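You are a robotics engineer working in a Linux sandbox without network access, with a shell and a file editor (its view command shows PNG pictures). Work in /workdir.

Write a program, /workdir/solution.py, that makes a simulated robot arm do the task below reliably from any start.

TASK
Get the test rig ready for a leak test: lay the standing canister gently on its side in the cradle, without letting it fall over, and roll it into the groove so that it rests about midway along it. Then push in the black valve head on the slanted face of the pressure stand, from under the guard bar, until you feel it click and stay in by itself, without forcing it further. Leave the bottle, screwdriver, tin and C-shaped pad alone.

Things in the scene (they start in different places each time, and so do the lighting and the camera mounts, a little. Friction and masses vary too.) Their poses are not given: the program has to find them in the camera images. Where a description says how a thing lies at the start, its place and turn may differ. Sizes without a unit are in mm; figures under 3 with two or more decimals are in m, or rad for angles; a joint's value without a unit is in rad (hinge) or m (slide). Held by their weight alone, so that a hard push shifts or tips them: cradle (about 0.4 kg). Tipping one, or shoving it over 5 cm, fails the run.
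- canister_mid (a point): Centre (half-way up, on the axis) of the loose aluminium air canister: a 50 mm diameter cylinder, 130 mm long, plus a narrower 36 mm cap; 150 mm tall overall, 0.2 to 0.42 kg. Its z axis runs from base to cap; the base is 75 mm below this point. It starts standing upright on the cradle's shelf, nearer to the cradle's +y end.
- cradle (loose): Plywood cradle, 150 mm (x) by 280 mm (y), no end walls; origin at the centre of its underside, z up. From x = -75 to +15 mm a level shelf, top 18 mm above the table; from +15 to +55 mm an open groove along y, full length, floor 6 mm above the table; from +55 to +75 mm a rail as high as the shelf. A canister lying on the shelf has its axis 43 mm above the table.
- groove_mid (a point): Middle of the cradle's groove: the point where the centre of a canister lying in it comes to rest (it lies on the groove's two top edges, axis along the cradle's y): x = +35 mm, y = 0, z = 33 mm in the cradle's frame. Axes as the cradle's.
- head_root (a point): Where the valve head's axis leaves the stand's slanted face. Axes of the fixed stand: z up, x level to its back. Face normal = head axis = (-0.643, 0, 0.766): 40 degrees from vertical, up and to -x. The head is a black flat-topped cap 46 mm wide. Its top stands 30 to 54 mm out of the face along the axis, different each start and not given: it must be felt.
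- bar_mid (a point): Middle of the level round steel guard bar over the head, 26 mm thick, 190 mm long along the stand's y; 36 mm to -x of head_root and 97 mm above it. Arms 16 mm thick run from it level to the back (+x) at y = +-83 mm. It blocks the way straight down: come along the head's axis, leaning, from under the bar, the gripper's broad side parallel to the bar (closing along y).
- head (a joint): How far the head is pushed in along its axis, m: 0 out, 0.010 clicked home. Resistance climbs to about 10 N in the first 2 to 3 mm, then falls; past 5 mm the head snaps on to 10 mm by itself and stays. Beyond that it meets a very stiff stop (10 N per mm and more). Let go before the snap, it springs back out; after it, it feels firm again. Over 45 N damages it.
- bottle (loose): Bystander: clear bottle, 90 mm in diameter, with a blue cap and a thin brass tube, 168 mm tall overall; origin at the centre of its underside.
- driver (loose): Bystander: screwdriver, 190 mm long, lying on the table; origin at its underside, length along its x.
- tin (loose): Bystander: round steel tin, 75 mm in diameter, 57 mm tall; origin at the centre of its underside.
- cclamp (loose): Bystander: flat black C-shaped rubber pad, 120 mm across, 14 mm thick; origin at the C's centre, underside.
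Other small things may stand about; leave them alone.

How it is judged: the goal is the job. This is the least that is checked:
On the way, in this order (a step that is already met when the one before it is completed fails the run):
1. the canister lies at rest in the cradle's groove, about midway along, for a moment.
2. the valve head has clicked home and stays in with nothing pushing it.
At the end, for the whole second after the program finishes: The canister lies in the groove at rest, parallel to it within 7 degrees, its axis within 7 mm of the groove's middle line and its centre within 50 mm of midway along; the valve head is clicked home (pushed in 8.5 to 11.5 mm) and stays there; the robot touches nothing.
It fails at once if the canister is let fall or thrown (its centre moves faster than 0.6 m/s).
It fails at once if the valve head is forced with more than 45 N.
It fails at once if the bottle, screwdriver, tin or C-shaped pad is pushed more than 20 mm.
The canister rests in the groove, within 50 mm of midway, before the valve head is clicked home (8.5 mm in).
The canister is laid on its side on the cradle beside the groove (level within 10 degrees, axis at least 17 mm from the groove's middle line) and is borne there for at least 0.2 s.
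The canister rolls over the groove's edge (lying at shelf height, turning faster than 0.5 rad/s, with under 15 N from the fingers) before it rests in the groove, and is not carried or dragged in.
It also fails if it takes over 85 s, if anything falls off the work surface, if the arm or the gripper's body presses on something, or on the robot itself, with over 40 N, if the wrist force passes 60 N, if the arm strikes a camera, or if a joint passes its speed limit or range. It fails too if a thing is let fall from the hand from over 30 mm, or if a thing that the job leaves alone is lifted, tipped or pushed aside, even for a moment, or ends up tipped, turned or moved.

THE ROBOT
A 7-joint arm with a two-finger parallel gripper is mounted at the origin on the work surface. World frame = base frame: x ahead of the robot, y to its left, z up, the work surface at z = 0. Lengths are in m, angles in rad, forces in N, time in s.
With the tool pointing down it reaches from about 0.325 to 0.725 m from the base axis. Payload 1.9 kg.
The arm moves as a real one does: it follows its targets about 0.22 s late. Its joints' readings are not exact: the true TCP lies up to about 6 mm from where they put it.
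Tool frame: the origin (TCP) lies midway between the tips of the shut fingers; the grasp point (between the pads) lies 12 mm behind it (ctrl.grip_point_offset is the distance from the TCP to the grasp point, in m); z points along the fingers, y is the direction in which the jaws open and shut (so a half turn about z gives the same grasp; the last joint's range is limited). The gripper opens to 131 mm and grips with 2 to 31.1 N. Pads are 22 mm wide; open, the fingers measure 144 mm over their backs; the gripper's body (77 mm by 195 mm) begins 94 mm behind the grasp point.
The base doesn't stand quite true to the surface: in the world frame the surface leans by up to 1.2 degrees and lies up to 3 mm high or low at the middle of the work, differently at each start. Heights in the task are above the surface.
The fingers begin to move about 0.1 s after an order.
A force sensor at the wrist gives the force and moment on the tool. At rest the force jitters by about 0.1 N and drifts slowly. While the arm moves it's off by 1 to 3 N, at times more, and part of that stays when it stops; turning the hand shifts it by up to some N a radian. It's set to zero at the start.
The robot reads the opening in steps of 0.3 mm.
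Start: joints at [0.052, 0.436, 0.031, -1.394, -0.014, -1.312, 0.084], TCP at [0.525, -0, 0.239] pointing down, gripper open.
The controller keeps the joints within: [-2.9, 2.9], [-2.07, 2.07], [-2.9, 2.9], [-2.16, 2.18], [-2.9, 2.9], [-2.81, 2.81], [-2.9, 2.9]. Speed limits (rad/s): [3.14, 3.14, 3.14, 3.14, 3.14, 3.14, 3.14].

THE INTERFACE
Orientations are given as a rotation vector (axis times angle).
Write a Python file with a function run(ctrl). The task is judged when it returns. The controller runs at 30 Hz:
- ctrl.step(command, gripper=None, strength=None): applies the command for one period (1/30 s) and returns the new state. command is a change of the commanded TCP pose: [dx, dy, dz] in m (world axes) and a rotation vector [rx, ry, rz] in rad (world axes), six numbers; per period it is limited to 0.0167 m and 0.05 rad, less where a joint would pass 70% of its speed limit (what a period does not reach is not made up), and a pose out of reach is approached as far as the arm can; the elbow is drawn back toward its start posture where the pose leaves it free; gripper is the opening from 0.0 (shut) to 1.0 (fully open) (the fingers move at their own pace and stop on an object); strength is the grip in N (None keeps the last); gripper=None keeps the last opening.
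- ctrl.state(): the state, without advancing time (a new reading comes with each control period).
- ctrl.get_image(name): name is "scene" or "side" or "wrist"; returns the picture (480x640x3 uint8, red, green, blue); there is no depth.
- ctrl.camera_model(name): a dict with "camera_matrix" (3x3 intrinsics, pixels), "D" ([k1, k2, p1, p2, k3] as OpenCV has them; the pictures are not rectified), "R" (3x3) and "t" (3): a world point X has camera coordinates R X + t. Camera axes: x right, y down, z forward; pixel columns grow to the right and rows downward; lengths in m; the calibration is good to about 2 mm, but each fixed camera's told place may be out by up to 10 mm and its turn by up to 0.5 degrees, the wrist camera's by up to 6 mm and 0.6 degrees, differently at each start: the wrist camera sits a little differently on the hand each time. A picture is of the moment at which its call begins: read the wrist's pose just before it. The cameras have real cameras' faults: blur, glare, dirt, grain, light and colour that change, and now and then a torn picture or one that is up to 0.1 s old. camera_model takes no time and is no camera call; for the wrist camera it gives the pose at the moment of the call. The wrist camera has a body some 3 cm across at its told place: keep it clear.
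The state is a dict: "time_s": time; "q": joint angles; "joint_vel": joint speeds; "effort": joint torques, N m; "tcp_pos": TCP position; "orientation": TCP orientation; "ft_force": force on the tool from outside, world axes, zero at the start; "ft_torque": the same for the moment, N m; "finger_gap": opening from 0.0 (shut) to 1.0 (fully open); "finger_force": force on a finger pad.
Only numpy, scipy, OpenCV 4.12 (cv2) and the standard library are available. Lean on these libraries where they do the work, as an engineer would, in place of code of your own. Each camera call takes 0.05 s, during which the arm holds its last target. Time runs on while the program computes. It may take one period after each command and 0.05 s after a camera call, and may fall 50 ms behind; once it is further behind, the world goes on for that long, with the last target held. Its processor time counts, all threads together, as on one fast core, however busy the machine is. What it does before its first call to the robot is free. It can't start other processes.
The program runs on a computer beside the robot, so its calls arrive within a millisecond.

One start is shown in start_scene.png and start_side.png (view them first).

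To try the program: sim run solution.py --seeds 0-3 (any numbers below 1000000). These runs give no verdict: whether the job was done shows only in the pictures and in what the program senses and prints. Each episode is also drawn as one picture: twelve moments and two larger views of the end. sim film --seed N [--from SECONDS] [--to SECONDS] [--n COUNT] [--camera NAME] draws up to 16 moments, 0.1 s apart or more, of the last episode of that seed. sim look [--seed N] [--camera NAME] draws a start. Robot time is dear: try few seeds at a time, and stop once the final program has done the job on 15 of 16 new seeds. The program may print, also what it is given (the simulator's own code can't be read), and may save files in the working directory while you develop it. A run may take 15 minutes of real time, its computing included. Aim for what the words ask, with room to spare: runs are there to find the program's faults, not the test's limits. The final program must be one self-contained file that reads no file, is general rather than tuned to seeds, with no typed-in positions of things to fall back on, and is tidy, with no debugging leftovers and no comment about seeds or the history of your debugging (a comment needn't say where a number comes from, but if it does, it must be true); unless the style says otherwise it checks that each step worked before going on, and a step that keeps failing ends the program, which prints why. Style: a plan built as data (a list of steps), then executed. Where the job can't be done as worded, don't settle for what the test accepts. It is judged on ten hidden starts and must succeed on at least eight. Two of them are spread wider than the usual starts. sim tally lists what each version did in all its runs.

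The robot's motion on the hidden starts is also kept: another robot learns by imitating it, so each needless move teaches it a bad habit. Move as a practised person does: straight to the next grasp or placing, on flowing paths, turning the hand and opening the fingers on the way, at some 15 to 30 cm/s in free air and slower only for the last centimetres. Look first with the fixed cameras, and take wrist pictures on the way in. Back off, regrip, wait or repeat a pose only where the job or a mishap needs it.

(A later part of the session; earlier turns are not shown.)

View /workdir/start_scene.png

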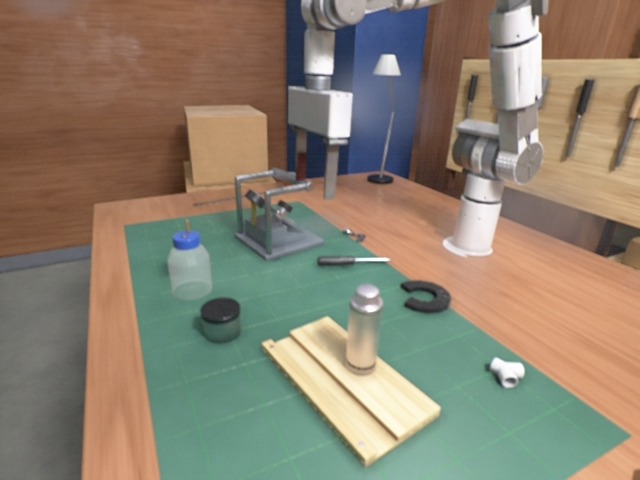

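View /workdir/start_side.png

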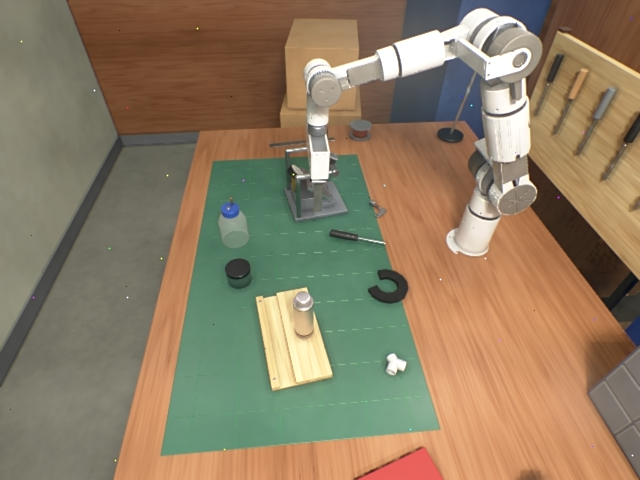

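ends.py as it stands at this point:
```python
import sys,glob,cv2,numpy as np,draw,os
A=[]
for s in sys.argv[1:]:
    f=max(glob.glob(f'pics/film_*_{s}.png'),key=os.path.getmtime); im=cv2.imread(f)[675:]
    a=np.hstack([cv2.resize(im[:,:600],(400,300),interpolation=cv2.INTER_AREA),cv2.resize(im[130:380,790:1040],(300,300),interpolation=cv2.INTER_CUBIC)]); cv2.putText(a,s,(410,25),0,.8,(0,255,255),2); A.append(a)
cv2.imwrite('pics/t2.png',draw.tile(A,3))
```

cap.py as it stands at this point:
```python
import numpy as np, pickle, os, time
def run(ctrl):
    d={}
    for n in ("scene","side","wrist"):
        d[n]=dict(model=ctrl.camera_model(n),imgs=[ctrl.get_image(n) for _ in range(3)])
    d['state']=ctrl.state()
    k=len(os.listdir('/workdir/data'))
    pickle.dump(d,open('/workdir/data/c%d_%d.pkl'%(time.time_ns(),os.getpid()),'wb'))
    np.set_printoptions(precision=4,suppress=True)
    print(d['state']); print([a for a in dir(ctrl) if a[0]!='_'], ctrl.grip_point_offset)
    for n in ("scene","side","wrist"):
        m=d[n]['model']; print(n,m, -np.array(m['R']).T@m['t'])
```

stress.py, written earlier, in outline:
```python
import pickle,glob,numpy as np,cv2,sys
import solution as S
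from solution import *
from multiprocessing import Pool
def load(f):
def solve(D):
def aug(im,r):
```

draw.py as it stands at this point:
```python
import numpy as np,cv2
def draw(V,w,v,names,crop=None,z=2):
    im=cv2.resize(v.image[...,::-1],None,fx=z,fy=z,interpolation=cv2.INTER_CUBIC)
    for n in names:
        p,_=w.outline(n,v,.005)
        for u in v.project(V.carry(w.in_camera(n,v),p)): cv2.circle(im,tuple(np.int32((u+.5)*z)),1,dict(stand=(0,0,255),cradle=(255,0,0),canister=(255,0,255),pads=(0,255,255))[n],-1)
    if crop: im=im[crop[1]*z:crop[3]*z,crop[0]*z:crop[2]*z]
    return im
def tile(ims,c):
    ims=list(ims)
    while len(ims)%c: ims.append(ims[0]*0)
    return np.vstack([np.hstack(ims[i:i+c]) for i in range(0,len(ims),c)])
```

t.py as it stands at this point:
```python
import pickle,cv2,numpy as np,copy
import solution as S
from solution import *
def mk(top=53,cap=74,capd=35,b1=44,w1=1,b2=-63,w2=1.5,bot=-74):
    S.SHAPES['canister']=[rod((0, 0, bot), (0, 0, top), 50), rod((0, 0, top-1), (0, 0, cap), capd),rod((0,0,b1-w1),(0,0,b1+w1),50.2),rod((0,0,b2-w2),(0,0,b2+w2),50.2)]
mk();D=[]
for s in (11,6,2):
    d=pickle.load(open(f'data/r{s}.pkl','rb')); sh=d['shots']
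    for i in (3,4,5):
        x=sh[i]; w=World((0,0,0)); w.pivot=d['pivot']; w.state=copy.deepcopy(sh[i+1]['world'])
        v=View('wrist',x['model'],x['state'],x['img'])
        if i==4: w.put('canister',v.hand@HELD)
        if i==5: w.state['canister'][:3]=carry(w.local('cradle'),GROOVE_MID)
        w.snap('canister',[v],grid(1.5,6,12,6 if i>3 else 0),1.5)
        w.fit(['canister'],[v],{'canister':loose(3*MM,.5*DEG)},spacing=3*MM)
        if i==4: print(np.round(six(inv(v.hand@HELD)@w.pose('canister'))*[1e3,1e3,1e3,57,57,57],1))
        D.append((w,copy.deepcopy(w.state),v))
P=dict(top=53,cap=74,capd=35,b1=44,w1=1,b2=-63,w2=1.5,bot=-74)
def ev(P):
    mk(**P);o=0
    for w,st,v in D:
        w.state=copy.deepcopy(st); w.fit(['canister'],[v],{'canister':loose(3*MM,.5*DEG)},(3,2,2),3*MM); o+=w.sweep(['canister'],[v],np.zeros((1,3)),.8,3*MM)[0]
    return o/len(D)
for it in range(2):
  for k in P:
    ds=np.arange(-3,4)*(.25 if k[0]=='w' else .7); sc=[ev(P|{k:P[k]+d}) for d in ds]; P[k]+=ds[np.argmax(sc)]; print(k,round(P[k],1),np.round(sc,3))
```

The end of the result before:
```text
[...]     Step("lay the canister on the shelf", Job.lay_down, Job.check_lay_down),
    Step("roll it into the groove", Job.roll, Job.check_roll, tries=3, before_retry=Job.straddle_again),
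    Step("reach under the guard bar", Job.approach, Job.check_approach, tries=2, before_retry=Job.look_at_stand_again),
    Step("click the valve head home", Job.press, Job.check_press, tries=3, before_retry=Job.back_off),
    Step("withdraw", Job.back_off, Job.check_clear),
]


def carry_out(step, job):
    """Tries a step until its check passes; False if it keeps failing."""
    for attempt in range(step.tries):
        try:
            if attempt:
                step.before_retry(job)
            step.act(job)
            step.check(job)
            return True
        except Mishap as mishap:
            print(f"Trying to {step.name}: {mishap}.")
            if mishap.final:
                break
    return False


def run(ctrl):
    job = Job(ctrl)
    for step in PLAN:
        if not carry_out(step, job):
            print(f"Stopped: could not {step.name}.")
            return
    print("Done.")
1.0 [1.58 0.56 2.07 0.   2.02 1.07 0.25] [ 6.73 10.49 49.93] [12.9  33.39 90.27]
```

```bash
cd /workdir; sim run solution.py --seeds 1000-1003 | grep -v "printed\|drawn"; sim run solution.py --seeds 1004-1007 | grep -v "printed\|drawn"; python3 ends.py $(seq 1000 1007)
```

View /workdir/pics/t2.png

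```text
seed 1000: ran (15.12 s, 0.69 s of it while the program computed)
  peaks (forces smoothed over 0.04 s; joint_speed as a share of its limit): {'wrist_N': 7.85, 'joint_speed': 0.59}
    The canister lies in the groove, 2 mm from midway.
    The valve head gave way at 7.7 N and stays in.
    Done.
seed 1001: ran (14.58 s, 0.67 s of it while the program computed)
  peaks (forces smoothed over 0.04 s; joint_speed as a share of its limit): {'wrist_N': 7.86, 'joint_speed': 0.6}
    The canister lies in the groove, 0 mm from midway.
    The valve head gave way at 8.3 N and stays in.
    Done.
seed 1002: ran (15.93 s, 0.7 s of it while the program computed)
  peaks (forces smoothed over 0.04 s; joint_speed as a share of its limit): {'wrist_N': 7.86, 'joint_speed': 0.5}
    The canister lies in the groove, 10 mm from midway.
    The valve head gave way at 8.7 N and stays in.
    Done.
seed 1003: ran (16.13 s, 0.68 s of it while the program computed)
  peaks (forces smoothed over 0.04 s; joint_speed as a share of its limit): {'wrist_N': 7.88, 'joint_speed': 0.55}
    The canister lies in the groove, 4 mm from midway.
    The valve head gave way at 7.6 N and stays in.
    Done.
4 run
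seed 1004: ran (15.42 s, 0.75 s of it while the program computed)
  peaks (forces smoothed over 0.04 s; joint_speed as a share of its limit): {'wrist_N': 7.87, 'joint_speed': 0.57}
    The canister lies in the groove, 6 mm from midway.
    The valve head gave way at 8.7 N and stays in.
    Done.
seed 1005: ran (16.07 s, 0.71 s of it while the program computed)
  peaks (forces smoothed over 0.04 s; joint_speed as a share of its limit): {'wrist_N': 8.02, 'joint_speed': 0.55}
    The canister lies in the groove, 12 mm from midway.
    The valve head gave way at 8.7 N and stays in.
    Done.
seed 1006: ran (4.58 s, 0.73 s of it while the program computed)
  peaks (forces smoothed over 0.04 s; joint_speed as a share of its limit): {'wrist_N': 40.49, 'joint_speed': 0.57}
    Trying to take hold of the canister: the hand ran into something.
    Trying to take hold of the canister: the hand ran into something.
    Stopped: could not take hold of the canister.
seed 1007: ran (15.83 s, 0.77 s of it while the program computed)
  peaks (forces smoothed over 0.04 s; joint_speed as a share of its limit): {'wrist_N': 8.09, 'joint_speed': 0.56}
    The canister lies in the groove, 8 mm from midway.
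    The valve head gave way at 8.5 N and stays in.
    Done.
4 run
```

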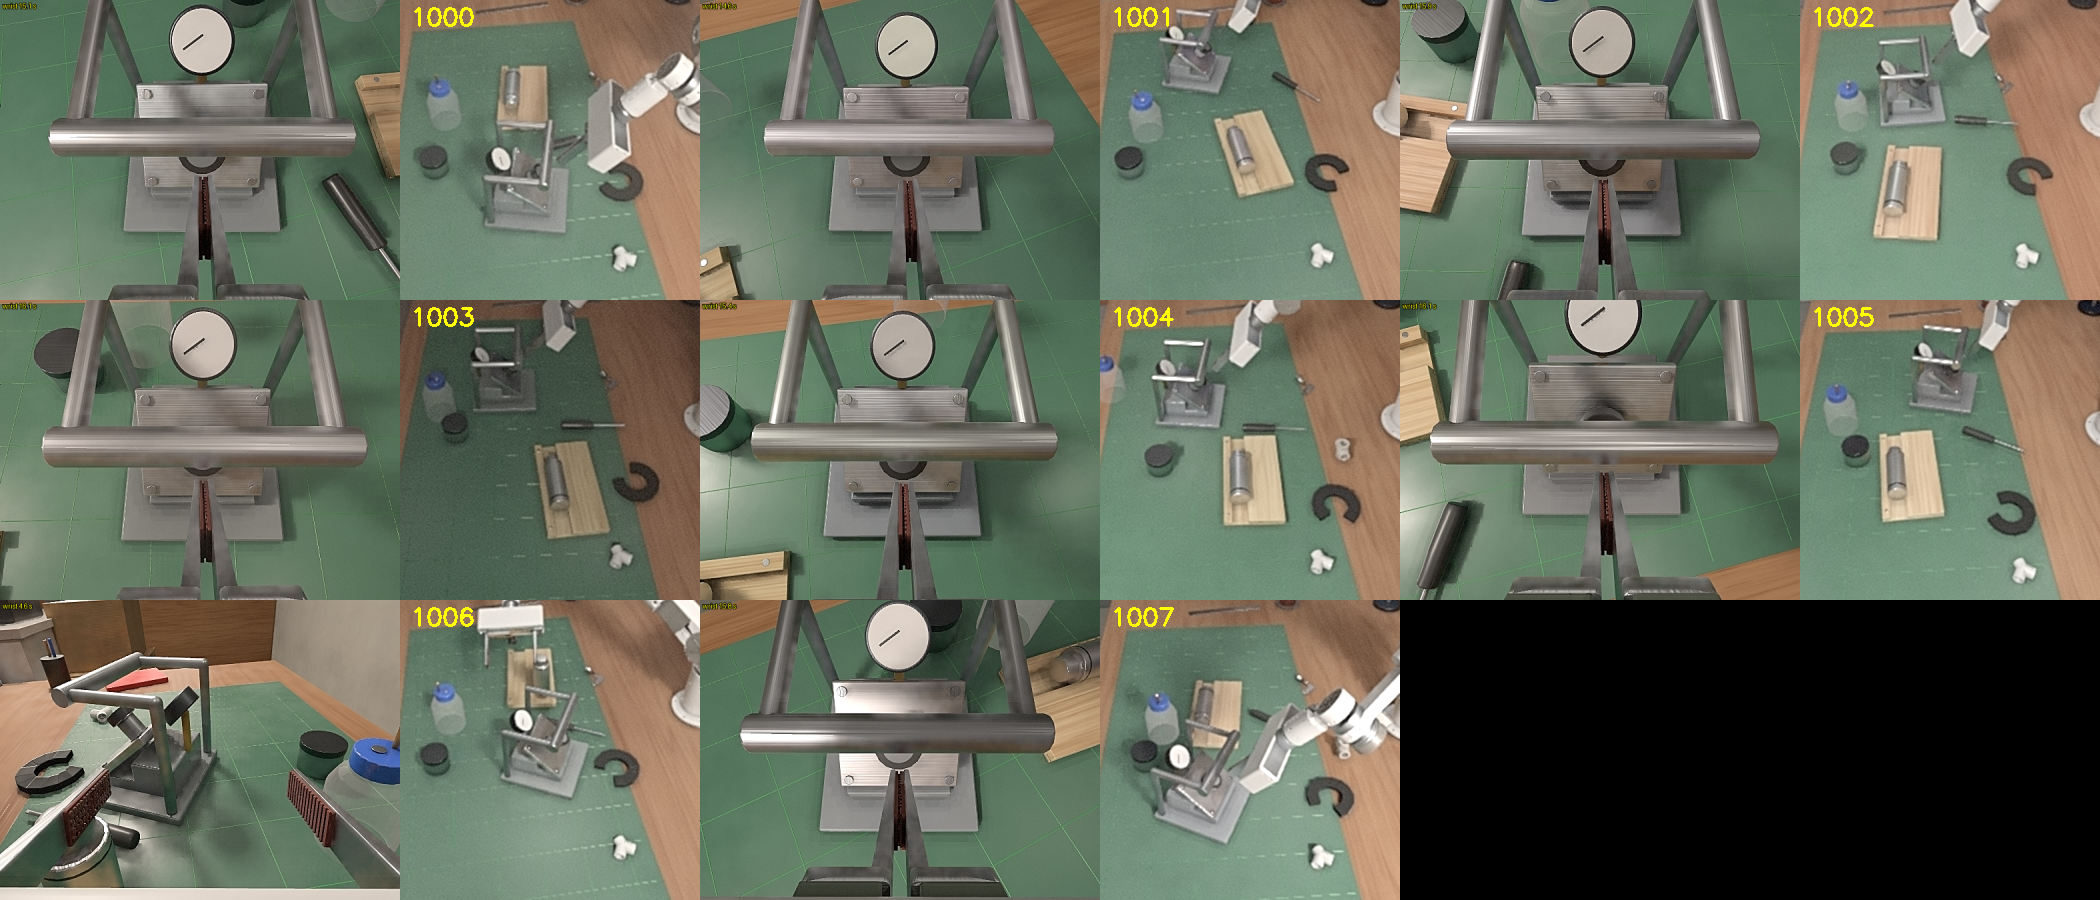

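```bash
cd /workdir; sim run cap.py --seeds 1006 >/dev/null; mv data/c1*.pkl data/s1006.pkl; cat > t.py <<'E'
from stress import *
import draw
d=pickle.load(open('data/s1006.pkl','rb'))
o=World.best_of
def bo(s,name,starts,search,enough=np.inf):
    def se():
        r=search()
        if name=='canister' and len(starts)>1: print('  ',round(r,3),s.relative('canister','cradle')[:2,3]*1e3)
        return r
    return o(s,name,starts,se,enough)
World.best_of=bo
A=[]
for k in range(3):
    D=[(n,d[n]['model'],d['state'],d[n]['imgs'][k]) for n in('scene','side','wrist')]
    w,sc,g,V=solve(D); print(sc,g,w.state['cradle'],w.state['table']*1e3)
    if k==0:
      for v,x in zip(V,D): v.image=cv2.undistort(x[3],v.K,x[1]['D'])
      N=['cradle','stand','canister']
      A=[draw.draw(S,w,V[0],N,(200,160,413,320),6),draw.draw(S,w,V[1],N,(220,160,433,320),6),draw.draw(S,w,V[2],N,(0,0,639,480),2)]
cv2.imwrite('pics/t.png',cv2.resize(draw.tile(A,2),None,fx=.75,fy=.75,interpolation=cv2.INTER_AREA))
E
python3 t.py
```

View /workdir/pics/t.png

```text
   0.044 [-35.   -26.25]
   0.092 [-48.44   9.09]
   0.15 [ 52.76 116.54]
[0.56 0.29 0.4  0.15] [np.float64(9.915285422845145), np.float64(16.72261324319019)] [ 0.49 -0.21  0.    0.    0.    3.04] [-6.36 -8.59 -5.67  7.28 -6.28 -0.04]
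   0.045 [-34.99 -26.25]
   0.086 [-48.44   9.08]
   0.151 [ 54.76 116.74]
[0.57 0.29 0.39 0.15] [np.float64(14.800133341867166), np.float64(16.567104785627258)] [ 0.49 -0.21  0.    0.    0.    3.04] [-6.93 -8.75 -5.75  7.57 -6.07 -0.52]
   0.044 [-36.18 -34.41]
   0.092 [-48.44   9.09]
   0.152 [ 54.75 116.75]
[0.55 0.29 0.4  0.15] [np.float64(9.919548526122895), np.float64(16.712387043507192)] [ 0.49 -0.21  0.    0.    0.    3.04] [-6.85 -8.58 -5.76  7.26 -6.05 -0.48]
```

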